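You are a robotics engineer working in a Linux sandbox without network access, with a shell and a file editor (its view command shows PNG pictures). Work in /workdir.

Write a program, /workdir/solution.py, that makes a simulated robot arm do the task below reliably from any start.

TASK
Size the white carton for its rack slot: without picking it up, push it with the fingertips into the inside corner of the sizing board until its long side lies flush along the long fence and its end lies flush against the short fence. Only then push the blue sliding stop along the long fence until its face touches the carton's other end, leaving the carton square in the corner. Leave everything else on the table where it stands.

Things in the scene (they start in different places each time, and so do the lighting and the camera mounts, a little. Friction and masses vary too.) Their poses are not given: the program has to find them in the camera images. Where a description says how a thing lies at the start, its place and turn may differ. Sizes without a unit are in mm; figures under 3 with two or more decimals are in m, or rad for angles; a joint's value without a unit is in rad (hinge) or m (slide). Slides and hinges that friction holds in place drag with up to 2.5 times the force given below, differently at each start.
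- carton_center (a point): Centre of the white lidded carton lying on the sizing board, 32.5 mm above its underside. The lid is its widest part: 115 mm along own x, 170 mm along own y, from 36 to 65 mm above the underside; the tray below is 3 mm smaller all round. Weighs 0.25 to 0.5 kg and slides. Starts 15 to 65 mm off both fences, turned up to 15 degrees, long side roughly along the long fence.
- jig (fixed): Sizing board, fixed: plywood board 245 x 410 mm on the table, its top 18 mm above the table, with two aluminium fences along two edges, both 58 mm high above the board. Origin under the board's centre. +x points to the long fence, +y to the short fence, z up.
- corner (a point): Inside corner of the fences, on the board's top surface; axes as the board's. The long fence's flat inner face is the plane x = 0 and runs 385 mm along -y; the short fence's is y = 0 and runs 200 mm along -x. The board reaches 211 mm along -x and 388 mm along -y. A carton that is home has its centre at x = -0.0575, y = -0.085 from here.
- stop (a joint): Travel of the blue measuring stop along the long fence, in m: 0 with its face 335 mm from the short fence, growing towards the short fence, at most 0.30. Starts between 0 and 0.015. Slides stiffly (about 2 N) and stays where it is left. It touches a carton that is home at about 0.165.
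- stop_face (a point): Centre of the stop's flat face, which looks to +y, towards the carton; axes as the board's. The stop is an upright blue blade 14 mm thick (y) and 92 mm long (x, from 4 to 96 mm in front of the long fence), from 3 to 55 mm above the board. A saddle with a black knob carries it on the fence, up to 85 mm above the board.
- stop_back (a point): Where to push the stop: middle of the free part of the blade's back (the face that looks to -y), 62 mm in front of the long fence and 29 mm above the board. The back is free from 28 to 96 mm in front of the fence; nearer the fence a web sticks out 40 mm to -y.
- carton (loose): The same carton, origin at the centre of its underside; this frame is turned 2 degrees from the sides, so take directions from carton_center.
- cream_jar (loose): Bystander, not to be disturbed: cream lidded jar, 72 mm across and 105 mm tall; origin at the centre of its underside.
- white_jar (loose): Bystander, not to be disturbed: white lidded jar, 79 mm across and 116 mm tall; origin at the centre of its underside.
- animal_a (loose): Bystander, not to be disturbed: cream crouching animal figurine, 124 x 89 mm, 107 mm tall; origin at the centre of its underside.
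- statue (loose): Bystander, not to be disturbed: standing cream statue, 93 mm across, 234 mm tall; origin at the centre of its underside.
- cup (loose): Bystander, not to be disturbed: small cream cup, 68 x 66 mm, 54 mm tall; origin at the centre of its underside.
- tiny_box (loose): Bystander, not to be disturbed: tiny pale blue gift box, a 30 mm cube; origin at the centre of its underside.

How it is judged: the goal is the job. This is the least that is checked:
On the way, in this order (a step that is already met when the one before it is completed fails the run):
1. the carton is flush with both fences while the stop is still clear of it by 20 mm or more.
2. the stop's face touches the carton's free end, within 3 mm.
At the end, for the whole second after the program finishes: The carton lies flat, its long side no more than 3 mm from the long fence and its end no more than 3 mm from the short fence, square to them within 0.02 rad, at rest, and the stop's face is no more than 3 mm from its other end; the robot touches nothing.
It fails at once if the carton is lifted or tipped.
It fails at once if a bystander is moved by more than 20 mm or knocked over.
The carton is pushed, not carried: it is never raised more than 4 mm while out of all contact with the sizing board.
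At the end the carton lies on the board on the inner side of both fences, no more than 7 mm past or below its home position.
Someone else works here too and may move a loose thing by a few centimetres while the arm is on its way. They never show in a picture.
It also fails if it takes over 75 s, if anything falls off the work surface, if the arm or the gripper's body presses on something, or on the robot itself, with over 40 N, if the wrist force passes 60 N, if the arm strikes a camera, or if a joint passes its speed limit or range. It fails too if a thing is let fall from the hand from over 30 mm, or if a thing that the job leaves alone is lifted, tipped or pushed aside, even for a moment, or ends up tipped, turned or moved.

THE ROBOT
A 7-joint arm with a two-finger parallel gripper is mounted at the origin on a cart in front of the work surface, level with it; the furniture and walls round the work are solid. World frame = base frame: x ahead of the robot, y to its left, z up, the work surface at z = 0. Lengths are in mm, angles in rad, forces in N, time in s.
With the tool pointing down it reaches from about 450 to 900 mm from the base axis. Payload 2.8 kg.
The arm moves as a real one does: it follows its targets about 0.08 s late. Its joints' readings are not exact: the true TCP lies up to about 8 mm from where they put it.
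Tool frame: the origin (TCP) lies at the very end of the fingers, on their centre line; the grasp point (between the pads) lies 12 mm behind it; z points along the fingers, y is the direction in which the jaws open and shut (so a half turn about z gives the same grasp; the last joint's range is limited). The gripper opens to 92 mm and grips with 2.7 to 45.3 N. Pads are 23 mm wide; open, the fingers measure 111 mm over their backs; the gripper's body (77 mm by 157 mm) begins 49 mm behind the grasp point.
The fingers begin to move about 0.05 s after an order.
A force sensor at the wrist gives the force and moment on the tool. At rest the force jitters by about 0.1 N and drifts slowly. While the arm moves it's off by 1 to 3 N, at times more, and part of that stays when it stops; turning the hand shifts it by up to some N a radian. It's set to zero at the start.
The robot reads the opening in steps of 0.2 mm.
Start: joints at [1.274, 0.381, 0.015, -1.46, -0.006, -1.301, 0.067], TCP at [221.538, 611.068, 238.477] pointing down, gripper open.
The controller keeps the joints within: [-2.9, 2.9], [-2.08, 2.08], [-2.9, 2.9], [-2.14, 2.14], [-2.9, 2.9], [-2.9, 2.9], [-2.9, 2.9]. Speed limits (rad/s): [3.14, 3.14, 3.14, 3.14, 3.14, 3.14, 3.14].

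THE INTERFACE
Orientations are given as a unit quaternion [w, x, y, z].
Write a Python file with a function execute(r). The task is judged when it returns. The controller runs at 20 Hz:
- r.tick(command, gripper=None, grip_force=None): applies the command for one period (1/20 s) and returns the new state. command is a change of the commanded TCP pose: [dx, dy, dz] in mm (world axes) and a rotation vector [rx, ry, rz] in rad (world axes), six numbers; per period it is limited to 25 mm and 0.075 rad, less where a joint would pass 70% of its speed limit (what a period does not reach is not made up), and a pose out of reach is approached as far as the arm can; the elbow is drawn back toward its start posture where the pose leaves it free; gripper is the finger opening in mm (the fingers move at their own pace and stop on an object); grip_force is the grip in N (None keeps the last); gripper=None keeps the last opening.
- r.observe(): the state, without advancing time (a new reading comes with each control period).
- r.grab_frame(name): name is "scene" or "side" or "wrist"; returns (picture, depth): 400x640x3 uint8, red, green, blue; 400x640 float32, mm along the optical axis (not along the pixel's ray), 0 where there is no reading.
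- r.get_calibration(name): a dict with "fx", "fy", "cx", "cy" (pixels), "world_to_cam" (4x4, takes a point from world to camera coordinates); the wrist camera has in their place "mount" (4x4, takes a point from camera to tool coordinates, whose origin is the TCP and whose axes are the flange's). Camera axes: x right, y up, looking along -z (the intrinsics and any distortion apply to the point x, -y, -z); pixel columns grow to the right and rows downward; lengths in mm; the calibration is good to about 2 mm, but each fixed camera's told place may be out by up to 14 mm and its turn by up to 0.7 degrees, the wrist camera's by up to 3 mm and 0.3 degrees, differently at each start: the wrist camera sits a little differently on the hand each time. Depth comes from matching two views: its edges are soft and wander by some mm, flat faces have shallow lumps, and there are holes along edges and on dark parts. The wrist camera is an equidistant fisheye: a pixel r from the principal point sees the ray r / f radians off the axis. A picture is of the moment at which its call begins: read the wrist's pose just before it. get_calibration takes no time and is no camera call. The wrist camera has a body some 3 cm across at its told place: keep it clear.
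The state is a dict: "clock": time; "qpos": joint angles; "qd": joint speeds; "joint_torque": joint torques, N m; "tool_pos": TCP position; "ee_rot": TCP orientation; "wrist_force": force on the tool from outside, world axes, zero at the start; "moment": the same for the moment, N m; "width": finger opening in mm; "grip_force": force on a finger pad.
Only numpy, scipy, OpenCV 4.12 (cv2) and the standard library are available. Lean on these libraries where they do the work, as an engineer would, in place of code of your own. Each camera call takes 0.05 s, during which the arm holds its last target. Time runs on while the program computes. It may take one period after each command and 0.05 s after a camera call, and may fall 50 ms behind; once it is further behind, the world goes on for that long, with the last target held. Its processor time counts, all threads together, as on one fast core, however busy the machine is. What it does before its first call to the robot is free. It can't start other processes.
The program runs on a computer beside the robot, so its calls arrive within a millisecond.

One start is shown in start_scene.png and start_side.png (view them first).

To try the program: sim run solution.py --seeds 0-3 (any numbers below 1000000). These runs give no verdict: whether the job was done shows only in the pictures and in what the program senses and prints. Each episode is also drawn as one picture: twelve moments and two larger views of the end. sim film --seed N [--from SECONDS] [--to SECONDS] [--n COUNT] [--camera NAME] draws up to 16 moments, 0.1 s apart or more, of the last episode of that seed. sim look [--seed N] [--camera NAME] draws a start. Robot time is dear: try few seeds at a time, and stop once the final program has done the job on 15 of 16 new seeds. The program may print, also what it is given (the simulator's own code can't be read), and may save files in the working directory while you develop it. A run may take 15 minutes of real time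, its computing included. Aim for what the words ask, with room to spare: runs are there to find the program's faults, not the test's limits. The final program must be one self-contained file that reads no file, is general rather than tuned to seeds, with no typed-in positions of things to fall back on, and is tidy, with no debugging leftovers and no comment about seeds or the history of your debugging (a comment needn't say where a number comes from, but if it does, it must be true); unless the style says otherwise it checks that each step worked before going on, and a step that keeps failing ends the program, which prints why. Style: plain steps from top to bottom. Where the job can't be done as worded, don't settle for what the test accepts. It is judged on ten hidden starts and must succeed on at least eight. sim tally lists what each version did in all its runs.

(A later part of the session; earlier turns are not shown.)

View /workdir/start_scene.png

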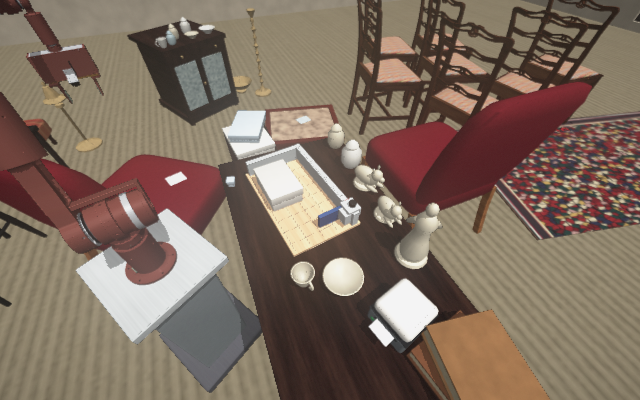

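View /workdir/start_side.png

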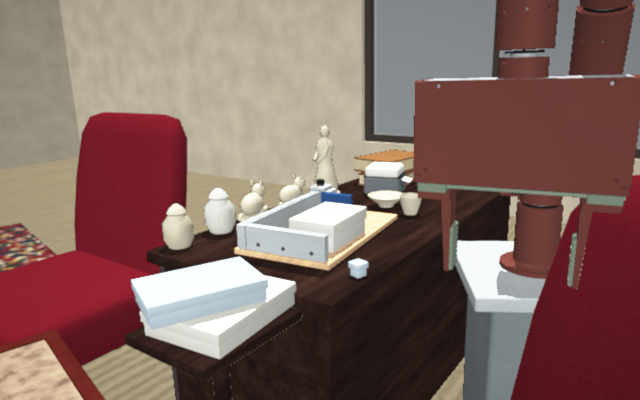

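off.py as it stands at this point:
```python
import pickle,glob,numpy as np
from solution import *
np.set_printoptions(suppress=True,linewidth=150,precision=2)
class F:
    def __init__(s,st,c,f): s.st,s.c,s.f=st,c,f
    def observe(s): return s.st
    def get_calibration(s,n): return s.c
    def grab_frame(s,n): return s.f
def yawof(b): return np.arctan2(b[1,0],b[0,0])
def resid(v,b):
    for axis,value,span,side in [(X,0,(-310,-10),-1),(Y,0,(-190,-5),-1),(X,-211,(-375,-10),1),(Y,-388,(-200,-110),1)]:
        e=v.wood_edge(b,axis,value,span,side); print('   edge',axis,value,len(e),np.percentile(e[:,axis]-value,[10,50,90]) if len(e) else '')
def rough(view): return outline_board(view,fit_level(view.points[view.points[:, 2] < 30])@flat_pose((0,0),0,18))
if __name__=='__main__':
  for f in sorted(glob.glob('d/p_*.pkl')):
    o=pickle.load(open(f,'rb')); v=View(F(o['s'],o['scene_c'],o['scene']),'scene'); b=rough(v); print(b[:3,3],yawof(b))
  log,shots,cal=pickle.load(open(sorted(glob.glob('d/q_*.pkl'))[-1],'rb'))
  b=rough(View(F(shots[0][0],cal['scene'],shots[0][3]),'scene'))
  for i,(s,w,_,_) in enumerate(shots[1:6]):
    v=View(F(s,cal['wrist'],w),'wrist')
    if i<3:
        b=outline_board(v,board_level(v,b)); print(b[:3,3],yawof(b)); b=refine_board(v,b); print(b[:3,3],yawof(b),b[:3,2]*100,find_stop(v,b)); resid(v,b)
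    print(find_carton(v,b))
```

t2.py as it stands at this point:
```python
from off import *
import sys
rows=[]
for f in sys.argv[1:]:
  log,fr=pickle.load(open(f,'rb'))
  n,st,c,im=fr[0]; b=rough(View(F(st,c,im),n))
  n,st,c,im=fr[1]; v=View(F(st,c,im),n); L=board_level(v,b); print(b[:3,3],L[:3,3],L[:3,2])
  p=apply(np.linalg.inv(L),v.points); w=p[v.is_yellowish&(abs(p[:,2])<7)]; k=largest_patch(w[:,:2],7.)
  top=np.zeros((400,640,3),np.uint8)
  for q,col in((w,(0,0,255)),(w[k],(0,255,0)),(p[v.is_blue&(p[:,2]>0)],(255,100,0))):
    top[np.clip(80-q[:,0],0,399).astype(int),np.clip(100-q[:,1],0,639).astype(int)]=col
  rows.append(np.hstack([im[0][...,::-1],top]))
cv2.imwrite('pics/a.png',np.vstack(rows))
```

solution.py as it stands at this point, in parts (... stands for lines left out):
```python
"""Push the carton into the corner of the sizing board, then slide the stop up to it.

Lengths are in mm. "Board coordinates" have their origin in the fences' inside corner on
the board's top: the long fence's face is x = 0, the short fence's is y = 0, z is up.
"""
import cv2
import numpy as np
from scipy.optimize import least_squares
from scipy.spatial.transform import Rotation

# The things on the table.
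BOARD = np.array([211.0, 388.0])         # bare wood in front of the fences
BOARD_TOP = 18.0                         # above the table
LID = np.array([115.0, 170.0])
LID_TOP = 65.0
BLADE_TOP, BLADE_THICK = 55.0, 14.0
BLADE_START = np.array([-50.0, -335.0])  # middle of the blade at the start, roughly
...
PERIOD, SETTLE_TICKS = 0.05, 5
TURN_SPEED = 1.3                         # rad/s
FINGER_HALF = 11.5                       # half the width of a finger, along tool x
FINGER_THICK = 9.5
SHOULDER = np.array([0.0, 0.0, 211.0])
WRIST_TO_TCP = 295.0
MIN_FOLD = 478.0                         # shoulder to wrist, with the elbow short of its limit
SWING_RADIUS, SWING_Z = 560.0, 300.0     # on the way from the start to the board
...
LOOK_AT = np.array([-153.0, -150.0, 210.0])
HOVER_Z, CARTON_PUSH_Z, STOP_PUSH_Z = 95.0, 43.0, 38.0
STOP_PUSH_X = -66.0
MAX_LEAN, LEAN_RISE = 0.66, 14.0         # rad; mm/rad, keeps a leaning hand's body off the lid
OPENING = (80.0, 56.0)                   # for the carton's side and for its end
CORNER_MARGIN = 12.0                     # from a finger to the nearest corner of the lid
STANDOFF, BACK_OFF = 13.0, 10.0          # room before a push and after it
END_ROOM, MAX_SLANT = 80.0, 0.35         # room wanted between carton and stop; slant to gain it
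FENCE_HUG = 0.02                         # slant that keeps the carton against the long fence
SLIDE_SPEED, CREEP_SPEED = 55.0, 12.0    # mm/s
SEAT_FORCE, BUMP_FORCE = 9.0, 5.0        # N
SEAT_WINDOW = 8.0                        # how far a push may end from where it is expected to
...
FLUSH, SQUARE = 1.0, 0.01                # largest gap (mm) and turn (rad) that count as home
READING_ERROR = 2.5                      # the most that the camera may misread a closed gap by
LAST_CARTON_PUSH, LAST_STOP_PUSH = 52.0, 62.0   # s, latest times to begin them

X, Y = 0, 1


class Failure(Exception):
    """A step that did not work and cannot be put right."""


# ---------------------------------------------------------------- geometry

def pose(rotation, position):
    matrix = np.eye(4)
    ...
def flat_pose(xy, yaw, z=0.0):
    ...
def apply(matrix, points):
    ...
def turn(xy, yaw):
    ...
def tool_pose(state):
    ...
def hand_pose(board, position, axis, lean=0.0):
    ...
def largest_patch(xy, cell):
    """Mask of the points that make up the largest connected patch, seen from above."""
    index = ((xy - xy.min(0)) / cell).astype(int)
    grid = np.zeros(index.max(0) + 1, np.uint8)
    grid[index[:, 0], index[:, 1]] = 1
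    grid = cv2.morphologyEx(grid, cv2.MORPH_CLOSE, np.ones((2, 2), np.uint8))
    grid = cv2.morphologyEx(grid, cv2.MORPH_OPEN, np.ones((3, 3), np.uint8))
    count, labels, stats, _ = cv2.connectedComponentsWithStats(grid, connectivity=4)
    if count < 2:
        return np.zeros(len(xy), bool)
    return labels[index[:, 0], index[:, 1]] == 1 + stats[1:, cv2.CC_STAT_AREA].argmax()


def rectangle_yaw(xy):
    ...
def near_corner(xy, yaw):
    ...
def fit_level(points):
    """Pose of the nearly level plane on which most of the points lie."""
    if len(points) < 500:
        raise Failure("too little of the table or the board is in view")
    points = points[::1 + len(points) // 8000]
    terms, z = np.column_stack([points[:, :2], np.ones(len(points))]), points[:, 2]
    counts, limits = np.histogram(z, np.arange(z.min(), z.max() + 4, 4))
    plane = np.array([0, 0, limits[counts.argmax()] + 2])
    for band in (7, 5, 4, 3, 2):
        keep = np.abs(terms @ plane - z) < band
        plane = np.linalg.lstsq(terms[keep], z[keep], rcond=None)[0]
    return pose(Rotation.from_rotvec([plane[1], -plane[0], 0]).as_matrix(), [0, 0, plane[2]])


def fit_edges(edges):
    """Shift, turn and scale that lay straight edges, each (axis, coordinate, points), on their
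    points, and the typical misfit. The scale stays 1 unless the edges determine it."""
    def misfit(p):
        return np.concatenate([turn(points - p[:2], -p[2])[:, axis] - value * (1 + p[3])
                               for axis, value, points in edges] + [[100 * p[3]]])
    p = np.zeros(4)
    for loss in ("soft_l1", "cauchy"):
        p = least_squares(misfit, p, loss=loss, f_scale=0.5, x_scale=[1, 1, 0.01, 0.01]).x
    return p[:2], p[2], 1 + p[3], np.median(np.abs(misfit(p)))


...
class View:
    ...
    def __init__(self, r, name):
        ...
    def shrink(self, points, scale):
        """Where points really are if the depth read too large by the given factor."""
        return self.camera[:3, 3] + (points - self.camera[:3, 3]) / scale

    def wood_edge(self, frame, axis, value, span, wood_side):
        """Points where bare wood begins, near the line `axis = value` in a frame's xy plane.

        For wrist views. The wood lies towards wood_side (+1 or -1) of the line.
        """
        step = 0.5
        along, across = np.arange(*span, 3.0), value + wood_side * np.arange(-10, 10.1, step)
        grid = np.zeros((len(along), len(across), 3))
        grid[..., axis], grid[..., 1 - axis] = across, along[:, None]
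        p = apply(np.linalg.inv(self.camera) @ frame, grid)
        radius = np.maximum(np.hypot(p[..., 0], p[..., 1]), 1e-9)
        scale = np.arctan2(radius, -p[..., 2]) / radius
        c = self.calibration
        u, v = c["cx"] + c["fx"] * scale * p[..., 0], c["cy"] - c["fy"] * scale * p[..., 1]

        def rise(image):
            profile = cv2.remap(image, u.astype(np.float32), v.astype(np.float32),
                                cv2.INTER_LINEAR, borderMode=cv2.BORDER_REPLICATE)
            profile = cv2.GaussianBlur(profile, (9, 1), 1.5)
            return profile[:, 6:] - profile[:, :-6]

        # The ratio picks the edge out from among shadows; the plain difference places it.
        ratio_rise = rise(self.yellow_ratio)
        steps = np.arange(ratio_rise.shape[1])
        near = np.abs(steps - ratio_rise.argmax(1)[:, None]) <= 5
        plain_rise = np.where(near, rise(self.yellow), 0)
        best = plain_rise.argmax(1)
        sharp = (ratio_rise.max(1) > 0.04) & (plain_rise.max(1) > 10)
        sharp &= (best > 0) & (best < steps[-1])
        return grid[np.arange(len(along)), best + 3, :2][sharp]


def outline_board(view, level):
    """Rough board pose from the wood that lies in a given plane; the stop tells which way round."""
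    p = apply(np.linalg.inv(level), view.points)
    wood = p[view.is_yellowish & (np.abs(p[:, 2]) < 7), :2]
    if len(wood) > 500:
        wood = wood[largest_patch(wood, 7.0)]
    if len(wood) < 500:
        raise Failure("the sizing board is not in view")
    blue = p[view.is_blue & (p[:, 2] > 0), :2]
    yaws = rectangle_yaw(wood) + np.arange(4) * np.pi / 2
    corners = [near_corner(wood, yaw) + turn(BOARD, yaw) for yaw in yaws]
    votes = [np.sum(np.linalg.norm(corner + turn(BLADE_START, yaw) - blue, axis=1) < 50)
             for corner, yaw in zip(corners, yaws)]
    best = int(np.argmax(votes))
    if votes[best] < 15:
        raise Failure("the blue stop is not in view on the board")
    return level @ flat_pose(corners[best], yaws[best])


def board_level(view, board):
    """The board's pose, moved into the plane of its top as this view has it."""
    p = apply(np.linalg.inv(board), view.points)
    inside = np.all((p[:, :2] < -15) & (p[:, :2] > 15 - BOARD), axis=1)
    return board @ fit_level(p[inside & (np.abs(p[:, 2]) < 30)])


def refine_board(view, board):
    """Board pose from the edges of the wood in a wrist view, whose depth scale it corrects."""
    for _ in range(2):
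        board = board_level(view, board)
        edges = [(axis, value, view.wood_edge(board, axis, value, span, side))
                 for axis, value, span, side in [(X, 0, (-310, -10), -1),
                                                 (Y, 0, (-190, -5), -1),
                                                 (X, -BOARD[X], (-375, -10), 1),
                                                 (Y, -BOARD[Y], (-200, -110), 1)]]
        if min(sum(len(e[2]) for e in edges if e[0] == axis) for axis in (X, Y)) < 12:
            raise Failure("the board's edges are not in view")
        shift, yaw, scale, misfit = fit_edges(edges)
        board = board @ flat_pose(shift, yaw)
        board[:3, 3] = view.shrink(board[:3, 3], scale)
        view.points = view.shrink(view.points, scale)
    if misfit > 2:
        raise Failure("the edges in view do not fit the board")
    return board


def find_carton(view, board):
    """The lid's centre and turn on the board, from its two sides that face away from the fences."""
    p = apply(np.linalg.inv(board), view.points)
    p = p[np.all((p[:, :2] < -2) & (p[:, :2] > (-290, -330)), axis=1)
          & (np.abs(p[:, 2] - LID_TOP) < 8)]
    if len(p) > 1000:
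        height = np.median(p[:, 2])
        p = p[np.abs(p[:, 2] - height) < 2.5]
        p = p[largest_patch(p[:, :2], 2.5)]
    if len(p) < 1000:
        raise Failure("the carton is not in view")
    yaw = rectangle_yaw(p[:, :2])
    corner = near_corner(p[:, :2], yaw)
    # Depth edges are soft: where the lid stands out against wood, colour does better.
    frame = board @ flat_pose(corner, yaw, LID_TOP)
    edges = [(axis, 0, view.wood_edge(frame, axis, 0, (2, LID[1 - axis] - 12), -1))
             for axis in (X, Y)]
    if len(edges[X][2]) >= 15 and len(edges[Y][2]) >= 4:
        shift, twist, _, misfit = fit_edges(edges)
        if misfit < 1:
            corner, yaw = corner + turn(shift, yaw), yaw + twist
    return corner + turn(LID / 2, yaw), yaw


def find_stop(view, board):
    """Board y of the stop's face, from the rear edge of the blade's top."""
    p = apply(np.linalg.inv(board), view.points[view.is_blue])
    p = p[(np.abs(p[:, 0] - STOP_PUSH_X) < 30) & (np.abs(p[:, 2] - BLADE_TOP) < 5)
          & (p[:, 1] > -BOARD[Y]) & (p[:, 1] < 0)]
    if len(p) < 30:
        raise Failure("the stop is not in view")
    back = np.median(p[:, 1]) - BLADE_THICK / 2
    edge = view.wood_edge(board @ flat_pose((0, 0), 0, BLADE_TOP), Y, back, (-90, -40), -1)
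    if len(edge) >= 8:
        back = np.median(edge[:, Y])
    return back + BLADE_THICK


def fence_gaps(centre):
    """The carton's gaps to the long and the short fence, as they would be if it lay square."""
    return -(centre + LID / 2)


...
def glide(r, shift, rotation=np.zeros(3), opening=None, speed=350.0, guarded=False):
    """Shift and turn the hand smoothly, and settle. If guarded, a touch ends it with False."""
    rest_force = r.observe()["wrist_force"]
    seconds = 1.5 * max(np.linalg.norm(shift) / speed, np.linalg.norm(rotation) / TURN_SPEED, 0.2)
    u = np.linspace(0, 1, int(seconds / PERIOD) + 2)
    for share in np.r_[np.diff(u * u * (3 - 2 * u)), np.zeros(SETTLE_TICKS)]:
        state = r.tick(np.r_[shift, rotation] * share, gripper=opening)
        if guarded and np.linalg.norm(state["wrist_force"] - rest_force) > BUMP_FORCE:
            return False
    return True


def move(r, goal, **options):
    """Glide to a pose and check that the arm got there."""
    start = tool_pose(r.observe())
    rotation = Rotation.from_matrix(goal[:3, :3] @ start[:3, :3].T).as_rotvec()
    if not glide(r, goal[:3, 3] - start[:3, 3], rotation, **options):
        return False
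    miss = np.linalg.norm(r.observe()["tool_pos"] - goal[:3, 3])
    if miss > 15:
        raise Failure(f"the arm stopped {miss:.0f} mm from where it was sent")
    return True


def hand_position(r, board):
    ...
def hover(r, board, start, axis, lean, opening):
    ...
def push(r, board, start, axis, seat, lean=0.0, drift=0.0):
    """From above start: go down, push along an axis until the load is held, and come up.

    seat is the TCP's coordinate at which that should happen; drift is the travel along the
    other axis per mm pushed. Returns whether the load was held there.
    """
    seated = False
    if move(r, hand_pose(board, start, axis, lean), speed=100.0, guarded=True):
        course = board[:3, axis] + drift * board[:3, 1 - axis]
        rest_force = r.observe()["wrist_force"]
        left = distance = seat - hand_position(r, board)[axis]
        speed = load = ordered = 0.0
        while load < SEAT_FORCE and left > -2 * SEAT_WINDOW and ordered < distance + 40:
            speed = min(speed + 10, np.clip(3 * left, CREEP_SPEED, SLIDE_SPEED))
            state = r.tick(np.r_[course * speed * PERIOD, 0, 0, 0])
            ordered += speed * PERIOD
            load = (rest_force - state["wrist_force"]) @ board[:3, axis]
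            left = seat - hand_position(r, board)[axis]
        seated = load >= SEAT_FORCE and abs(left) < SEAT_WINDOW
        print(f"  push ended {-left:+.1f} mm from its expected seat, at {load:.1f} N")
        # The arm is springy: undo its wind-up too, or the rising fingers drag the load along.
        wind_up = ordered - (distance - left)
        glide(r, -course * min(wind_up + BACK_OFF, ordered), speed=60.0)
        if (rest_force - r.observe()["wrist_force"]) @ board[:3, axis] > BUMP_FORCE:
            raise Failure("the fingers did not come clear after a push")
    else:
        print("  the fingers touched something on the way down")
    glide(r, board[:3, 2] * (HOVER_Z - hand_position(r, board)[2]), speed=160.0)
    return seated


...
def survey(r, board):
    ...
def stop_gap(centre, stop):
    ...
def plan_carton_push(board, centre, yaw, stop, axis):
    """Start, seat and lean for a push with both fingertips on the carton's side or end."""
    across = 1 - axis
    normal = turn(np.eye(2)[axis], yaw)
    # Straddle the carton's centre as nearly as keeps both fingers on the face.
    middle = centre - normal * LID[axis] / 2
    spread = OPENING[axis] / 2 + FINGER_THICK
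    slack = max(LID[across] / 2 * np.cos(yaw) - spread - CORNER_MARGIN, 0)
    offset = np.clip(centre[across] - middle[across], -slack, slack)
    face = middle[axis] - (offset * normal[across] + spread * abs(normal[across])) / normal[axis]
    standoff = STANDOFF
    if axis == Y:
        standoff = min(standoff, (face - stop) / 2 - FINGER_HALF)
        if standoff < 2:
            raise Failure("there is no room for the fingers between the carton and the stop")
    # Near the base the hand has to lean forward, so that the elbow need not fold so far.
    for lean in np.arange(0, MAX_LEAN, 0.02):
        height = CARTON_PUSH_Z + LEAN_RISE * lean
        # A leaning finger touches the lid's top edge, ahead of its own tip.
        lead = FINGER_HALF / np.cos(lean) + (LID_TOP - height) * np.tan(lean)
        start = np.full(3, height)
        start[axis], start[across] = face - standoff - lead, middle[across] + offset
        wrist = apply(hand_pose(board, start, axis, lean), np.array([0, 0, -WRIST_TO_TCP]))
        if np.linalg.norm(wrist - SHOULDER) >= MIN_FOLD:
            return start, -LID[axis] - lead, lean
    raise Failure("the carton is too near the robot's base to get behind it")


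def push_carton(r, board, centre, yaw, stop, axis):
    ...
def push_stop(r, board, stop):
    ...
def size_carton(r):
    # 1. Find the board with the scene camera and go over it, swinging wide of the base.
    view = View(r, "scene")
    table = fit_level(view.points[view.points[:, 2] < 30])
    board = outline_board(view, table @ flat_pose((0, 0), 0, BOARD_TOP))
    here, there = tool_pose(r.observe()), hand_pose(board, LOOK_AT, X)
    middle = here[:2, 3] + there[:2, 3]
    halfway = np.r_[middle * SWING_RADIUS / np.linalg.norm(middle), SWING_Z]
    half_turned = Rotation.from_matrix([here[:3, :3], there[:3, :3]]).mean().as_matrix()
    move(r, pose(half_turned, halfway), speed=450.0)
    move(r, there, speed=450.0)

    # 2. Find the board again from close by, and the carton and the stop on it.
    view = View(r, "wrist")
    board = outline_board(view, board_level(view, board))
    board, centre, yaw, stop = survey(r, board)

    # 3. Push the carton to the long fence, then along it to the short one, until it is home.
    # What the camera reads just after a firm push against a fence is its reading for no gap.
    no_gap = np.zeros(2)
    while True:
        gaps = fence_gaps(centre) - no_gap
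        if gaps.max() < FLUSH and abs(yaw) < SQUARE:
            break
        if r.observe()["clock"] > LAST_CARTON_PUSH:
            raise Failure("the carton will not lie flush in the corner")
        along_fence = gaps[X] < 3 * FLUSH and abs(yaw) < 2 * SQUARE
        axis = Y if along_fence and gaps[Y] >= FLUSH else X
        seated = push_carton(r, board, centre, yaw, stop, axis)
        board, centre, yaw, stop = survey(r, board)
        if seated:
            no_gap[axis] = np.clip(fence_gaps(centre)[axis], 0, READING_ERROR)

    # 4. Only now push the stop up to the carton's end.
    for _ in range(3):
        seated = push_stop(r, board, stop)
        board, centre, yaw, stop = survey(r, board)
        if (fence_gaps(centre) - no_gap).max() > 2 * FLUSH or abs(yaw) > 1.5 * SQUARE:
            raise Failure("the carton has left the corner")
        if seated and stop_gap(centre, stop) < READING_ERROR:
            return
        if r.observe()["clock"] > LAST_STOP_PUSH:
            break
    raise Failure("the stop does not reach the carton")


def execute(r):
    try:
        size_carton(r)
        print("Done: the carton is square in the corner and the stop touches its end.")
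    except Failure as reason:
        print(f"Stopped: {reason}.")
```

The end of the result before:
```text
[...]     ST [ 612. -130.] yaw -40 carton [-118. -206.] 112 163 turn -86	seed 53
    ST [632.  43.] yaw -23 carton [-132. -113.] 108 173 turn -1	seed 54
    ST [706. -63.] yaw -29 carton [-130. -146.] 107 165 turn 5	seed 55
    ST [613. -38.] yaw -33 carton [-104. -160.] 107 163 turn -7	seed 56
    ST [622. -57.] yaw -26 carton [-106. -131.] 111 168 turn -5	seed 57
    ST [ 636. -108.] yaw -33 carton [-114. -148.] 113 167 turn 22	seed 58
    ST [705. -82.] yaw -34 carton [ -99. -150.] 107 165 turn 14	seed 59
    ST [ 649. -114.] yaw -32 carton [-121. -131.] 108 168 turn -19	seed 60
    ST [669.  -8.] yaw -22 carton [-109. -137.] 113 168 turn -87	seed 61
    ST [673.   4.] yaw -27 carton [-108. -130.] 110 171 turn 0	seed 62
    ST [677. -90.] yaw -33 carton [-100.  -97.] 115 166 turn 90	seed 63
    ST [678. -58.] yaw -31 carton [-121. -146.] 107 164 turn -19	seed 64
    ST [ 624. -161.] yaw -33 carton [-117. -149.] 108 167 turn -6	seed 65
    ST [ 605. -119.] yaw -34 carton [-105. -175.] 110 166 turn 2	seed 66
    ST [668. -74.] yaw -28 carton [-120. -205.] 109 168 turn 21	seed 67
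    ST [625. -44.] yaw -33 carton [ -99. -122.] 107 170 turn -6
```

```bash
cd /workdir; cp solution.py v1.py; cat > solution.py <<'E'
"""Push the carton into the corner of the sizing board, then slide the stop up to it.

Lengths are in mm. "Board coordinates" have their origin in the fences' inside corner on
the board's top: the long fence's face is x = 0, the short fence's is y = 0, z is up.
"""
from collections import namedtuple

import cv2
import numpy as np
from scipy.optimize import least_squares
from scipy.spatial.transform import Rotation

# The things on the table.
BOARD = np.array([211.0, 388.0])         # bare wood in front of the fences
BOARD_TOP = 18.0                         # above the table
LID = np.array([115.0, 170.0])
LID_TOP = 65.0
BLADE_TOP, BLADE_THICK = 55.0, 14.0
BLADE_START = np.array([-50.0, -335.0])  # middle of the blade at the start, roughly

# The robot.
PERIOD, SETTLE_TICKS = 0.05, 5
TURN_SPEED = 1.3                         # rad/s
FINGER_HALF = 11.5                       # half the width of a finger, along tool x
FINGER_THICK = 9.5
SHOULDER = np.array([0.0, 0.0, 211.0])
WRIST_TO_TCP = 295.0
MIN_FOLD = 478.0                         # shoulder to wrist, with the elbow short of its limit
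REACH = (280.0, 950.0)                   # the ring round the base in which things are looked for
SWING_RADIUS, SWING_Z = 560.0, 300.0     # on the way from the start to the board

# The pushes. Places and heights are those of the TCP, in board coordinates.
LOOK_AT = np.array([-153.0, -150.0, 210.0])
HOVER_Z, CARTON_PUSH_Z, STOP_PUSH_Z = 95.0, 43.0, 38.0
STOP_PUSH_X = -66.0
MAX_LEAN, LEAN_RISE = 0.7, 14.0          # rad; mm/rad, keeps a leaning hand's body off the lid
SIDE_OPENING, END_OPENING = 80.0, 56.0   # for a push on the carton's long side and on its end
CORNER_MARGIN = 12.0                     # from a finger to the nearest corner of the lid
STANDOFF, BACK_OFF = 13.0, 10.0          # room before a push and after it
MIN_ROOM, GOOD_ROOM = 38.0, 60.0         # gaps that the fingers go down into
MAX_SLANT = 0.35                         # sideways travel per mm pushed that friction carries
FENCE_HUG = 0.02                         # slant that keeps the carton against the long fence
SLIDE_SPEED, CREEP_SPEED = 60.0, 12.0    # mm/s
SEAT_FORCE, BUMP_FORCE = 9.0, 5.0        # N
SEAT_WINDOW = 8.0                        # how far a push may be held from where it is expected to
OVERTRAVEL = 25.0                        # ordered past the seat, to load the springy arm

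# Turning a carton that lies crosswise.
PIVOT_Y, PIVOT_SLACK = -182.0, np.array([20.0, 14.0])    # where its pivot corner has to be
SWING_GRIP = 25.0                        # from the fingertips to the far end of the carton
SWING_LEFT = 0.2                         # rad, left for the next push to square up

# The checks.
FLUSH, SQUARE = 1.0, 0.01                # largest gap (mm) and turn (rad) that count as home
READING_ERROR = 2.5                      # the most that the camera may misread a closed gap by
MOVED, TURNED = 12.0, 0.1                # mm and rad: the carton is not where it was last seen
LAST_CARTON_PUSH, LAST_STOP_PUSH = 52.0, 62.0   # s, latest times to begin them

X, Y = 0, 1
TO_LONG_FENCE, TO_SHORT_FENCE, TO_STOP = 0.0, np.pi / 2, -np.pi / 2    # headings on the board

# yaw is within about 45 degrees of zero; size is the lid's along x and y before that turn.
Carton = namedtuple("Carton", "centre yaw size")
# path: the TCP's way over the board; seat: how far along it the load should be held, if at all;
# drag: how far to take a seated carton along the long fence.
Push = namedtuple("Push", "name heading lean opening height path seat drag", defaults=(None, 0.0))


class Failure(Exception):
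    """A step that did not work and cannot be put right."""


# ---------------------------------------------------------------- geometry

def pose(rotation, position):
    matrix = np.eye(4)
    matrix[:3, :3], matrix[:3, 3] = rotation, position
    return matrix


def flat_pose(xy, yaw, z=0.0):
    return pose(Rotation.from_euler("z", yaw).as_matrix(), [xy[0], xy[1], z])


def apply(matrix, points):
    return points @ matrix[:3, :3].T + matrix[:3, 3]


def turn(xy, yaw):
    c, s = np.cos(yaw), np.sin(yaw)
    return np.asarray(xy) @ np.array([[c, s], [-s, c]])


def tool_pose(state):
    return pose(Rotation.from_quat(np.roll(state["ee_rot"], -1)).as_matrix(), state["tool_pos"])


def hand_pose(board, position, heading, lean=0.0):
    """World pose of a hand pointing down, camera towards heading, leaning to the long fence."""
    return board @ pose(Rotation.from_euler("YZX", [lean, heading, np.pi]).as_matrix(), position)


def largest_patch(xy, cell):
    """Mask of the points that make up the largest connected patch, seen from above."""
    index = ((xy - xy.min(0)) / cell).astype(int)
    grid = np.zeros(index.max(0) + 1, np.uint8)
    grid[index[:, 0], index[:, 1]] = 1
    grid = cv2.morphologyEx(grid, cv2.MORPH_OPEN, np.ones((3, 3), np.uint8))
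    count, labels, stats, _ = cv2.connectedComponentsWithStats(grid, connectivity=4)
    if count < 2:
        return np.zeros(len(xy), bool)
    return labels[index[:, 0], index[:, 1]] == 1 + stats[1:, cv2.CC_STAT_AREA].argmax()


def fit_level(points):
    """Pose of the nearly level plane on which most of the points lie."""
    if len(points) < 500:
        raise Failure("too little of the table or the board is in view")
    points = points[::1 + len(points) // 8000]
    terms, z = np.column_stack([points[:, :2], np.ones(len(points))]), points[:, 2]
    counts, limits = np.histogram(z, np.arange(z.min(), z.max() + 4, 4))
    plane = np.array([0, 0, limits[counts.argmax()] + 2])
    for band in (7, 5, 4, 3, 2):
        keep = np.abs(terms @ plane - z) < band
        plane = np.linalg.lstsq(terms[keep], z[keep], rcond=None)[0]
    return pose(Rotation.from_rotvec([plane[1], -plane[0], 0]).as_matrix(), [0, 0, plane[2]])


def fit_edges(edges):
    """Shift, turn and scale that lay straight edges, each (axis, coordinate, points), on their
    points, and the typical misfit. The scale stays 1 unless the edges determine it."""
    def misfit(p):
        return np.concatenate([turn(points - p[:2], -p[2])[:, axis] - value * (1 + p[3])
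                               for axis, value, points in edges] + [[100 * p[3]]])
    p = np.zeros(4)
    for loss in ("soft_l1", "cauchy"):
        p = least_squares(misfit, p, loss=loss, f_scale=0.5, x_scale=[1, 1, 0.01, 0.01]).x
    return p[:2], p[2], 1 + p[3], np.median(np.abs(misfit(p)))


# ---------------------------------------------------------------- seeing

class View:
    """One picture: the world points near the table's level, and their colours."""

    def __init__(self, r, name):
        self.calibration = c = r.get_calibration(name)
        tool = tool_pose(r.observe())
        picture, depth = r.grab_frame(name)
        rows, columns = np.nonzero(depth)
        a, b = (columns - c["cx"]) / c["fx"], (rows - c["cy"]) / c["fy"]
        if name == "wrist":
            self.camera = tool @ c["mount"]
            angle = np.maximum(np.hypot(a, b), 1e-9)
            stretch = np.tan(angle) / angle
            a, b = a * stretch, b * stretch
        else:
            self.camera = np.linalg.inv(c["world_to_cam"])
        rays = np.column_stack([a, -b, -np.ones_like(a)])
        points = apply(self.camera, rays * depth[rows, columns, None])
        reach = np.linalg.norm(points[:, :2], axis=1)
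        keep = (points[:, 2] > -30) & (points[:, 2] < 110) & (reach > REACH[0]) & (reach < REACH[1])
        rows, columns, self.points = rows[keep], columns[keep], points[keep]
        red, green, blue = cv2.split(picture.astype(np.float32))
        self.yellow = green - blue
        # Colour ratios hardly change in shadow.
        self.yellow_ratio = np.maximum(self.yellow, 0) / (green + blue + 30)
        self.is_yellowish = self.yellow_ratio[rows, columns] > 0.045
        self.is_blue = ((blue - red) / (blue + red + 30))[rows, columns] > 0.13

    def shrink(self, points, scale):
        """Where points really are if the depth read too large by the given factor."""
        return self.camera[:3, 3] + (points - self.camera[:3, 3]) / scale

    def wood_edge(self, frame, axis, value, span, wood_side):
        """Points where bare wood begins, near the line `axis = value` in a frame's xy plane.

        For wrist views. The wood lies towards wood_side (+1 or -1) of the line.
        """
        along, across = np.arange(*span, 3.0), value + wood_side * np.arange(-10, 10.1, 0.5)
        grid = np.zeros((len(along), len(across), 3))
        grid[..., axis], grid[..., 1 - axis] = across, along[:, None]
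        p = apply(np.linalg.inv(self.camera) @ frame, grid)
        radius = np.maximum(np.hypot(p[..., 0], p[..., 1]), 1e-9)
        scale = np.arctan2(radius, -p[..., 2]) / radius
        c = self.calibration
        u, v = c["cx"] + c["fx"] * scale * p[..., 0], c["cy"] - c["fy"] * scale * p[..., 1]

        def rise(image):
            profile = cv2.remap(image, u.astype(np.float32), v.astype(np.float32),
                                cv2.INTER_LINEAR, borderMode=cv2.BORDER_REPLICATE)
            profile = cv2.GaussianBlur(profile, (9, 1), 1.5)
            return profile[:, 6:] - profile[:, :-6]

        # The ratio picks the edge out from among shadows; the plain difference places it.
        ratio_rise = rise(self.yellow_ratio)
        steps = np.arange(ratio_rise.shape[1])
        near = np.abs(steps - ratio_rise.argmax(1)[:, None]) <= 5
        plain_rise = np.where(near, rise(self.yellow), 0)
        best = plain_rise.argmax(1)
        sharp = (ratio_rise.max(1) > 0.04) & (plain_rise.max(1) > 10)
        sharp &= (best > 0) & (best < steps[-1])
        return grid[np.arange(len(along)), best + 3, :2][sharp]


def outline_board(view, level, yaws):
    """Rough board pose in a given plane: the rectangle, turned by one of the yaws, that holds
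    the most wood and the least table, and has the blue stop in its place."""
    p = apply(np.linalg.inv(level), view.points)
    wood = p[view.is_yellowish & (np.abs(p[:, 2]) < 7), :2]
    table = p[np.abs(p[:, 2] + BOARD_TOP) < 6, :2]
    blue = p[view.is_blue & (p[:, 2] > 0), :2]
    if len(wood) < 500:
        raise Failure("the sizing board is not in view")
    cell, half = 4.0, 130
    middle, size = np.median(wood, axis=0), 2 * half + 1
    evidence = np.zeros((size, size), np.float32)
    for points, weight in ((table, -1), (wood, 1)):
        index = np.round((points - middle) / cell).astype(int) + half
        index = index[np.all((index >= 0) & (index < size), axis=1)]
        evidence[index[:, Y], index[:, X]] = weight
    box = tuple(2 * int(side / cell / 2) + 1 for side in BOARD)
    found = []
    for yaw in yaws:
        upright = cv2.warpAffine(evidence, cv2.getRotationMatrix2D((half, half), np.degrees(yaw), 1),
                                 (size, size))
        _, score, _, at = cv2.minMaxLoc(cv2.boxFilter(upright, -1, box))
        corner = middle + turn((np.array(at) - half) * cell + BOARD / 2, yaw)
        if np.sum(np.linalg.norm(corner + turn(BLADE_START, yaw) - blue, axis=1) < 50) >= 15:
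            found.append((score, yaw, corner))
    if not found:
        raise Failure("no board with a blue stop on it is in view")
    _, yaw, corner = max(found, key=lambda candidate: candidate[0])
    return level @ flat_pose(corner, yaw)


def board_level(view, board):
    """The board's pose, moved into the plane of its top as this view has it."""
    p = apply(np.linalg.inv(board), view.points)
    inside = np.all((p[:, :2] < -15) & (p[:, :2] > 15 - BOARD), axis=1)
    return board @ fit_level(p[inside & (np.abs(p[:, 2]) < 30)])


def refine_board(view, board):
    """Board pose from the edges of the wood in a wrist view, whose depth scale it corrects."""
    for _ in range(2):
        board = board_level(view, board)
        edges = [(axis, value, view.wood_edge(board, axis, value, span, side))
                 for axis, value, span, side in [(X, 0, (-310, -10), -1),
                                                 (Y, 0, (-190, -5), -1),
                                                 (X, -BOARD[X], (-375, -10), 1),
                                                 (Y, -BOARD[Y], (-200, -110), 1)]]
        if min(sum(len(e[2]) for e in edges if e[0] == axis) for axis in (X, Y)) < 12:
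            raise Failure("the board's edges are not in view")
        shift, yaw, scale, misfit = fit_edges(edges)
        board = board @ flat_pose(shift, yaw)
        board[:3, 3] = view.shrink(board[:3, 3], scale)
        view.points = view.shrink(view.points, scale)
    if misfit > 2:
        raise Failure("the edges in view do not fit the board")
    return board


def find_carton(view, board, last=None, end=-1):
    """The carton, from the lid's -x face and its -y or +y face (end = -1 or +1).

    A close view shows only part of the lid: the carton as last seen then gives its size.
    """
    p = apply(np.linalg.inv(board), view.points)
    p = p[np.all((p[:, :2] < -2) & (p[:, :2] > (-290, -335)), axis=1)
          & (np.abs(p[:, 2] - LID_TOP) < 8)]
    if len(p) > 1000:
        p = p[np.abs(p[:, 2] - np.median(p[:, 2])) < 2.5]
        p = p[largest_patch(p[:, :2], 3.0)]
    if len(p) < 1000:
        raise Failure("the carton is not in view")
    angle = np.radians(cv2.minAreaRect(p[:, :2].astype(np.float32))[2])
    least = (last.yaw if last else 0.0) - np.pi / 4
    yaw = least + (angle - least) % (np.pi / 2)
    low, high = np.percentile(turn(p[:, :2], -yaw), [0.3, 99.7], axis=0)
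    size = last.size if last else LID if np.argmax(high - low) == Y else LID[::-1]
    corner = turn([low[X], low[Y] if end < 0 else high[Y]], yaw)
    # Depth edges are soft: where the lid stands out against wood, colour does better.
    frame = board @ flat_pose(corner, yaw, LID_TOP)
    side_span = sorted(-end * np.array([2, size[Y] - 12]))
    edges = [(X, 0, view.wood_edge(frame, X, 0, side_span, -1)),
             (Y, 0, view.wood_edge(frame, Y, 0, (2, size[X] - 12), end))]
    if len(edges[X][2]) >= 15 and len(edges[Y][2]) >= 4:
        shift, twist, _, misfit = fit_edges(edges)
        if misfit < 1:
            corner, yaw = corner + turn(shift, yaw), yaw + twist
    return Carton(corner + turn(size / 2 * (1, -end), yaw), yaw, size)


def find_stop(view, board):
    """Board y of the stop's face, from the rear edge of the blade's top."""
    p = apply(np.linalg.inv(board), view.points[view.is_blue])
    p = p[(np.abs(p[:, X] - STOP_PUSH_X) < 25) & (np.abs(p[:, 2] - BLADE_TOP) < 5)
          & (p[:, Y] > -BOARD[Y]) & (p[:, Y] < 0)]
    if len(p) < 30:
        raise Failure("the stop is not in view")
    back = np.median(p[:, Y]) - BLADE_THICK / 2
    edge = view.wood_edge(board @ flat_pose((0, 0), 0, BLADE_TOP), Y, back, (-90, -40), -1)
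    if len(edge) >= 8:
        back = np.median(edge[:, Y])
    return back + BLADE_THICK


# ---------------------------------------------------------------- planning

def is_crosswise(carton):
    return carton.size[X] > carton.size[Y]


def fence_gaps(carton):
    """The carton's gaps to the long and the short fence, as they would be if it lay square."""
    return -(carton.centre + carton.size / 2)


def stop_gap(carton, stop):
    return carton.centre[Y] - carton.size[Y] / 2 - stop


def is_home(carton, no_gap, leeway=1.0):
    return (not is_crosswise(carton) and abs(carton.yaw) < SQUARE * leeway
            and np.max(fence_gaps(carton) - no_gap) < FLUSH * leeway)


def within_reach(board, heading, contacts):
    """Lean, height and TCP path with which the fingers' front follows the contact points.

    Near the base the hand has to lean away from it, so that the elbow need not fold so far.
    """
    for lean in np.arange(0, MAX_LEAN, 0.02):
        height = CARTON_PUSH_Z + LEAN_RISE * lean
        # A leaning finger touches the lid's top edge, ahead of its own tip.
        lead = turn([FINGER_HALF / np.cos(lean), 0], heading)
        lead[X] += (LID_TOP - height) * np.tan(lean)
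        path = contacts - lead
        wrists = [apply(hand_pose(board, np.r_[xy, height], heading, lean),
                        np.array([0, 0, -WRIST_TO_TCP])) for xy in path]
        if np.linalg.norm(wrists - SHOULDER, axis=1).min() >= MIN_FOLD:
            return lean, height, path
    raise Failure("the carton is too near the robot's base to get behind it")


def aim_at_face(carton, heading, behind=-np.inf):
    """Opening, and where the spread fingers' front starts, for a push on the face that looks
    against the heading. behind: the coordinate, along the heading, of what limits the room."""
    depth, width = carton.size if heading == TO_LONG_FENCE else carton.size[::-1]
    opening = SIDE_OPENING if width > depth else END_OPENING
    spread = opening / 2 + FINGER_THICK
    centre, slope = turn(carton.centre, -heading), np.tan(carton.yaw)
    middle = centre - turn([depth / 2, 0], carton.yaw)
    # Straddle the carton's centre as nearly as keeps both fingers on the face.
    slack = max(width / 2 * np.cos(carton.yaw) - spread - CORNER_MARGIN, 0)
    offset = np.clip(centre[Y] - middle[Y], -slack, slack)
    face = middle[X] - offset * slope - spread * abs(slope)
    standoff = min(STANDOFF, (face - behind) / 2 - FINGER_HALF)
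    if standoff < 2:
        raise Failure("there is no room for the fingers behind the carton")
    return opening, turn([face - standoff, middle[Y] + offset], heading), standoff


def seating_path(start, ahead, distance):
    """A straight path that runs on past its seat, and the seat's distance along it."""
    length = distance * np.linalg.norm(ahead)
    return np.array([start, start + ahead * (distance + OVERTRAVEL)]), length


def plan_to_long_fence(board, carton, stop):
    """Square the carton up against the long fence, making room for the next push if needed."""
    opening, start, standoff = aim_at_face(carton, TO_LONG_FENCE)
    distance = -carton.size[X] - start[X]
    squared = carton._replace(centre=carton.centre - [0, carton.size[X] / 2 * np.sin(carton.yaw)])
    if is_crosswise(carton):
        shift = -max(GOOD_ROOM - fence_gaps(squared)[Y], 0)
    else:
        shift = max(GOOD_ROOM - stop_gap(squared, stop), 0)
    in_contact = max(distance - standoff, 1)
    slant = np.clip(shift / in_contact, -MAX_SLANT, MAX_SLANT)
    contacts, seat = seating_path(start - [0, slant * standoff], np.array([1, slant]), distance)
    lean, height, path = within_reach(board, TO_LONG_FENCE, contacts)
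    return Push("carton to the long fence", TO_LONG_FENCE, lean, opening, height, path, seat,
                drag=shift - slant * in_contact)


def plan_to_short_fence(board, carton, stop):
    """Slide the carton along the long fence into the corner."""
    opening, start, _ = aim_at_face(carton, TO_SHORT_FENCE, behind=stop)
    contacts, seat = seating_path(start, np.array([FENCE_HUG, 1]), -carton.size[Y] - start[Y])
    lean, height, path = within_reach(board, TO_SHORT_FENCE, contacts)
    return Push("carton to the short fence", TO_SHORT_FENCE, lean, opening, height, path, seat)


def plan_to_pivot(board, carton):
    """Slide a crosswise carton away from the short fence, until it has room to swing round."""
    opening, start, standoff = aim_at_face(carton, TO_STOP, behind=0.0)
    distance = start[Y] - PIVOT_Y
    gap = fence_gaps(carton)[X] + carton.size[Y] / 2 * np.sin(carton.yaw)
    slant = np.clip((gap - 3) / (distance - standoff), 0, MAX_SLANT)
    start = start - [slant * standoff, 0]
    contacts = np.array([start, start + np.array([slant, -1]) * distance])
    lean, height, path = within_reach(board, TO_STOP, contacts)
    return Push("crosswise carton away from the short fence", TO_STOP, lean, opening, height, path)


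def plan_swing(board, carton, pivot):
    """Swing a crosswise carton clockwise about a corner, pushing near the opposite one."""
    lever = np.array([SWING_GRIP, 0]) - carton.size
    arc = [turn(lever, yaw) for yaw in np.linspace(carton.yaw, SWING_LEFT - np.pi / 2, 16)]
    contacts = pivot + np.array([turn(lever - [0, STANDOFF], carton.yaw)] + arc)
    lean, height, path = within_reach(board, TO_LONG_FENCE, contacts - [0, FINGER_THICK])
    return Push("crosswise carton round its corner", TO_LONG_FENCE, lean, 0.0, height, path)


def plan_carton_push(board, carton, stop, no_gap):
    """The next push on the carton's way home."""
    gaps = fence_gaps(carton) - no_gap
    if is_crosswise(carton):
        pivot = carton.centre + turn(carton.size / 2, carton.yaw)
        if pivot[Y] > PIVOT_Y + PIVOT_SLACK[Y]:
            if gaps[Y] - SIDE_OPENING * abs(np.tan(carton.yaw)) > MIN_ROOM:
                return plan_to_pivot(board, carton)
        elif pivot[X] > -PIVOT_SLACK[X]:
            return plan_swing(board, carton, pivot)
    elif (gaps[X] < 3 * FLUSH and abs(carton.yaw) < 2 * SQUARE and gaps[Y] >= FLUSH
          and stop_gap(carton, stop) > MIN_ROOM):
        return plan_to_short_fence(board, carton, stop)
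    return plan_to_long_fence(board, carton, stop)


def plan_stop_push(stop):
    """Push the stop with the closed fingertips until the carton holds it."""
    start = np.array([STOP_PUSH_X, stop - BLADE_THICK - FINGER_HALF - STANDOFF])
    path, seat = seating_path(start, np.array([0, 1]), -LID[Y] - stop + STANDOFF)
    return Push("stop to the carton", TO_SHORT_FENCE, 0.0, 0.0, STOP_PUSH_Z, path, seat)


# ---------------------------------------------------------------- moving

def glide(r, shift, rotation=(0, 0, 0), opening=None, speed=350.0, guarded=False):
    """Shift and turn the hand smoothly, and settle. If guarded, a touch ends it with False."""
    rest_force = r.observe()["wrist_force"]
    seconds = 1.5 * max(np.linalg.norm(shift) / speed, np.linalg.norm(rotation) / TURN_SPEED, 0.2)
    u = np.linspace(0, 1, int(seconds / PERIOD) + 2)
    for share in np.r_[np.diff(u * u * (3 - 2 * u)), np.zeros(SETTLE_TICKS)]:
        state = r.tick(np.r_[shift, rotation] * share, gripper=opening)
        if guarded and np.linalg.norm(state["wrist_force"] - rest_force) > BUMP_FORCE:
            return False
    return True


def move(r, goal, **options):
    """Glide to a pose and check that the arm got there."""
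    start = tool_pose(r.observe())
    rotation = Rotation.from_matrix(goal[:3, :3] @ start[:3, :3].T).as_rotvec()
    if not glide(r, goal[:3, 3] - start[:3, 3], rotation, **options):
        return False
    miss = np.linalg.norm(r.observe()["tool_pos"] - goal[:3, 3])
    if miss > 15:
        raise Failure(f"the arm stopped {miss:.0f} mm from where it was sent")
    return True


def hover(r, board, push):
    """Go to just above the start of a push."""
    goal = hand_pose(board, np.r_[push.path[0], HOVER_Z], push.heading, push.lean)
    move(r, goal, opening=push.opening)


def stroke(r, board, push):
    """Follow a push's path until it ends or the load is held, and back off. True if seated."""
    def hand():
        return apply(np.linalg.inv(board), r.observe()["tool_pos"])[:2]

    def load():
        return np.linalg.norm((r.observe()["wrist_force"] - rest_force)[:2])

    rest_force, to_world = r.observe()["wrist_force"], board[:3, :2]
    legs = np.diff(push.path, axis=0)
    marks = np.r_[0, np.cumsum(np.linalg.norm(legs, axis=1))]
    began = ordered = hand()
    done = speed = 0.0
    while done < marks[-1] and load() < SEAT_FORCE:
        left = (push.seat or marks[-1]) - done
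        speed = min(speed + 10, np.clip(3 * left, CREEP_SPEED, SLIDE_SPEED))
        done += speed * PERIOD
        point = np.array([np.interp(done, marks, push.path[:, axis]) for axis in (X, Y)])
        # The offset left by going down fades out over the first centimetre.
        point += (began - push.path[0]) * max(1 - done / 10, 0)
        r.tick(np.r_[to_world @ (point - ordered), 0, 0, 0])
        ordered = point
    leg = legs[min(np.searchsorted(marks, done), len(legs)) - 1]
    ahead = leg / np.linalg.norm(leg)
    seated = False
    if push.seat:
        error = (hand() - push.path[0]) @ ahead - push.seat
        seated = load() >= SEAT_FORCE and abs(error) < SEAT_WINDOW
        print(f"  {push.name}: ended {error:+.1f} mm from the expected seat, at {load():.1f} N")
    else:
        print(f"  {push.name}: went {done:.0f} of {marks[-1]:.0f} mm, at {load():.1f} N")
    if seated and abs(push.drag) > 1:
        glide(r, board[:3, Y] * push.drag, speed=40.0)
        ordered = ordered + [0, push.drag]
    # The arm is springy: undo its wind-up too, or the rising fingers drag the load along.
    back = min(BACK_OFF, np.linalg.norm(hand() - began))
    glide(r, to_world @ (hand() - ahead * back - ordered), speed=60.0)
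    if load() > BUMP_FORCE:
        raise Failure("the fingers did not come clear after a push")
    return seated


def carry_out(r, board, push):
    """From above its start, go down, make a push and come up again. True if it seated."""
    start = hand_pose(board, np.r_[push.path[0], push.height], push.heading, push.lean)
    seated = False
    if move(r, start, speed=100.0, guarded=True):
        seated = stroke(r, board, push)
    else:
        print(f"  {push.name}: the fingers touched something on the way down")
    height = apply(np.linalg.inv(board), r.observe()["tool_pos"])[2]
    glide(r, board[:3, 2] * (HOVER_Z - height), speed=160.0)
    return seated


# ---------------------------------------------------------------- the job

def survey(r, board):
    """Look down on the whole board; returns its pose, the carton and the stop's face."""
    move(r, hand_pose(board, LOOK_AT, TO_LONG_FENCE))
    view = View(r, "wrist")
    board = refine_board(view, board)
    carton, stop = find_carton(view, board), find_stop(view, board)
    gaps = fence_gaps(carton)
    print(f"{r.observe()['clock']:.1f} s: carton {'crosswise, ' if is_crosswise(carton) else ''}"
          f"{gaps[X]:.1f} mm from the long fence, {gaps[Y]:.1f} mm from the short one, "
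          f"{stop_gap(carton, stop):.1f} mm from the stop, turned {carton.yaw:.3f} rad")
    return board, carton, stop


def size_carton(r):
    # 1. Find the board with the scene camera and go over it, swinging wide of the base.
    view = View(r, "scene")
    level = fit_level(view.points[view.points[:, 2] < 30]) @ flat_pose((0, 0), 0, BOARD_TOP)
    board = outline_board(view, level, np.radians(np.arange(-180, 180, 1.5)))
    here, there = tool_pose(r.observe()), hand_pose(board, LOOK_AT, TO_LONG_FENCE)
    middle = here[:2, 3] + there[:2, 3]
    halfway = np.r_[middle * SWING_RADIUS / np.linalg.norm(middle), SWING_Z]
    half_turned = Rotation.from_matrix([here[:3, :3], there[:3, :3]]).mean().as_matrix()
    move(r, pose(half_turned, halfway), speed=450.0)
    move(r, there, speed=450.0)

    # 2. Find the board again from close by, and the carton and the stop on it.
    view = View(r, "wrist")
    board = outline_board(view, board_level(view, board), np.radians(np.arange(-10, 10.1, 0.5)))
    board, carton, stop = survey(r, board)

    # 3. Push the carton and look again, until it is home.
    # What the camera reads just after a firm push against a fence is its reading for no gap.
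    no_gap = np.zeros(2)
    while not is_home(carton, no_gap):
        if r.observe()["clock"] > LAST_CARTON_PUSH:
            raise Failure("the carton will not lie flush in the corner")
        push = plan_carton_push(board, carton, stop, no_gap)
        hover(r, board, push)
        seen = find_carton(View(r, "wrist"), board, carton, 1 if push.heading == TO_STOP else -1)
        seated = False
        if np.linalg.norm(seen.centre - carton.centre) > MOVED or abs(seen.yaw - carton.yaw) > TURNED:
            print("  the carton was moved while the arm was on its way")
        else:
            seated = carry_out(r, board, push)
        board, carton, stop = survey(r, board)
        if seated and not is_crosswise(carton):
            axis = X if push.heading == TO_LONG_FENCE else Y
            no_gap[axis] = np.clip(fence_gaps(carton)[axis], 0, READING_ERROR)

    # 4. Only now push the stop up to the carton's end.
    for _ in range(3):
        push = plan_stop_push(stop)
        hover(r, board, push)
        seated = carry_out(r, board, push)
        board, carton, stop = survey(r, board)
        if not is_home(carton, no_gap, leeway=1.8):
            raise Failure("the carton has left the corner")
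        if seated and stop_gap(carton, stop) < READING_ERROR:
            return
        if r.observe()["clock"] > LAST_STOP_PUSH:
            break
    raise Failure("the stop does not reach the carton")


def execute(r):
    try:
        size_carton(r)
        print("Done: the carton is square in the corner and the stop touches its end.")
    except Failure as reason:
        print(f"Stopped: {reason}.")
E
cat > off.py <<'E'
import pickle,glob,numpy as np,time
from solution import *
np.set_printoptions(suppress=True,linewidth=150,precision=1)
class F:
    def __init__(s,st,c,f): s.st,s.c,s.f=st,c,f
    def observe(s): return s.st
    def get_calibration(s,n): return s.c
    def grab_frame(s,n): return s.f
def yawof(b): return np.arctan2(b[1,0],b[0,0])
def rough(view): return outline_board(view,fit_level(view.points[view.points[:, 2] < 30])@flat_pose((0,0),0,18),np.radians(np.arange(-180, 180, 1.5)))
def boards(fr):
    vs=[View(F(st,c,im),n) for n,st,c,im in fr[:3]]
    b0=rough(vs[0]); b1=outline_board(vs[1],board_level(vs[1],b0),np.radians(np.arange(-10, 10.1, 0.5))); return b0,b1,refine_board(vs[-1],b1),vs[-1]
if __name__=='__main__':
  ims=[]
  for f in sorted(glob.glob('d/s_*.pkl')):
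    st,c,im=pickle.load(open(f,'rb')); t=time.time(); b=rough(View(F(st,c,im),'scene'))
    q=apply(c['world_to_cam']@b,np.array([[0,0,0],[-211,0,0],[-211,-388,0],[0,-388,0.]]))
    uv=np.c_[c['cx']-c['fx']*q[:,0]/q[:,2],c['cy']+c['fy']*q[:,1]/q[:,2]]
    I=im[0][...,::-1].copy(); cv2.polylines(I,[np.round(uv).astype(np.int32)],True,(0,0,255)); cv2.circle(I,tuple(np.round(uv[0]).astype(int)),3,(0,255,0)); ims.append(I[120:300,210:410])
  print(time.time()-t); cv2.imwrite('pics/a.png',np.vstack([np.hstack(ims[i:i+8]) for i in range(0,40,8)]))
  for f in sorted(glob.glob('d/r_*.pkl')):
    log,fr=pickle.load(open(f,'rb')); b0,b1,b2,v=boards(fr); B=np.linalg.inv(b2)
    c=find_carton(v,b2); p=plan_carton_push(b2,c,find_stop(v,b2),np.zeros(2))
    print((B@b0)[:3,3],'%.1f'%np.degrees(yawof(B@b0)),(B@b1)[:3,3],'%.1f'%np.degrees(yawof(B@b1)),c.centre,'%.2f'%c.yaw,c.size,p.name,p.lean,p.path.ravel(),p.drag)
E
python3 off.py
```

View /workdir/pics/a.png

```text
0.21432805061340332
[ -1.2   0.6 -10.3] 0.3 [-0.4  1.2  1.2] 0.3 [-126.5 -156. ] -0.13 [115. 170.] carton to the long fence 0.32 [-222.2 -156.  -107.9 -156. ] 0.0
[  1.5 -12.2  -2.9] -1.1 [ 0.6 -1.6 -0.7] -0.1 [-113.7 -140.5] -0.18 [115. 170.] carton to the long fence 0.18 [-209.3 -140.5 -105.2 -140.5] 0.0
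[  1.5 -12.2  -2.7] -1.1 [ 0.5 -1.6 -0.5] -0.1 [-113.8 -140.4] -0.18 [115. 170.] carton to the long fence 0.18 [-209.2 -140.4 -105.2 -140.4] 0.0
[-16.8   2.2  -7.6] 0.9 [-2.3  3.3 -0.1] 0.9 [-109.8 -119. ] 0.49 [115. 170.] carton to the long fence 0.18 [-222.3 -132.5 -105.2 -132.5] 0.0
[ -1.4   0.7 -10.2] 0.3 [-0.5  1.3  1.4] 0.3 [-126.5 -156. ] -0.14 [115. 170.] carton to the long fence 0.32 [-222.2 -156.  -107.9 -156. ] 0.0
[ -9.2   0.4 -11.1] -0.5 [ 1.4 -1.8  0.1] -0.5 [ -93.1 -190.3] -0.04 [170. 115.] crosswise carton away from the short fence 0.0 [ -93.8 -106.2  -90.4 -170.5] 0.0
[-16.5  -0.1   0.4] 0.2 [1.9 0.1 0. ] 0.2 [-106.7 -182.9] 0.11 [170. 115.] crosswise carton away from the short fence 0.0 [-111.2  -95.1  -84.8 -170.5] 0.0
[  0.9 -19.5 -19. ] -0.8 [0.7 1.7 0.3] -0.8 [-109.8 -154.1] -0.15 [115. 170.] carton to the long fence 0.46 [-208.9 -154.1 -110.5 -154.1] 0.0
[-3.7  2.7  0.7] -0.4 [ 0.8  0.9 -0.2] -0.4 [-112.5 -158.4] 0.36 [115. 170.] carton to the long fence 0.12 [-218.6 -160.3 -104.  -160.3] 0.0
```

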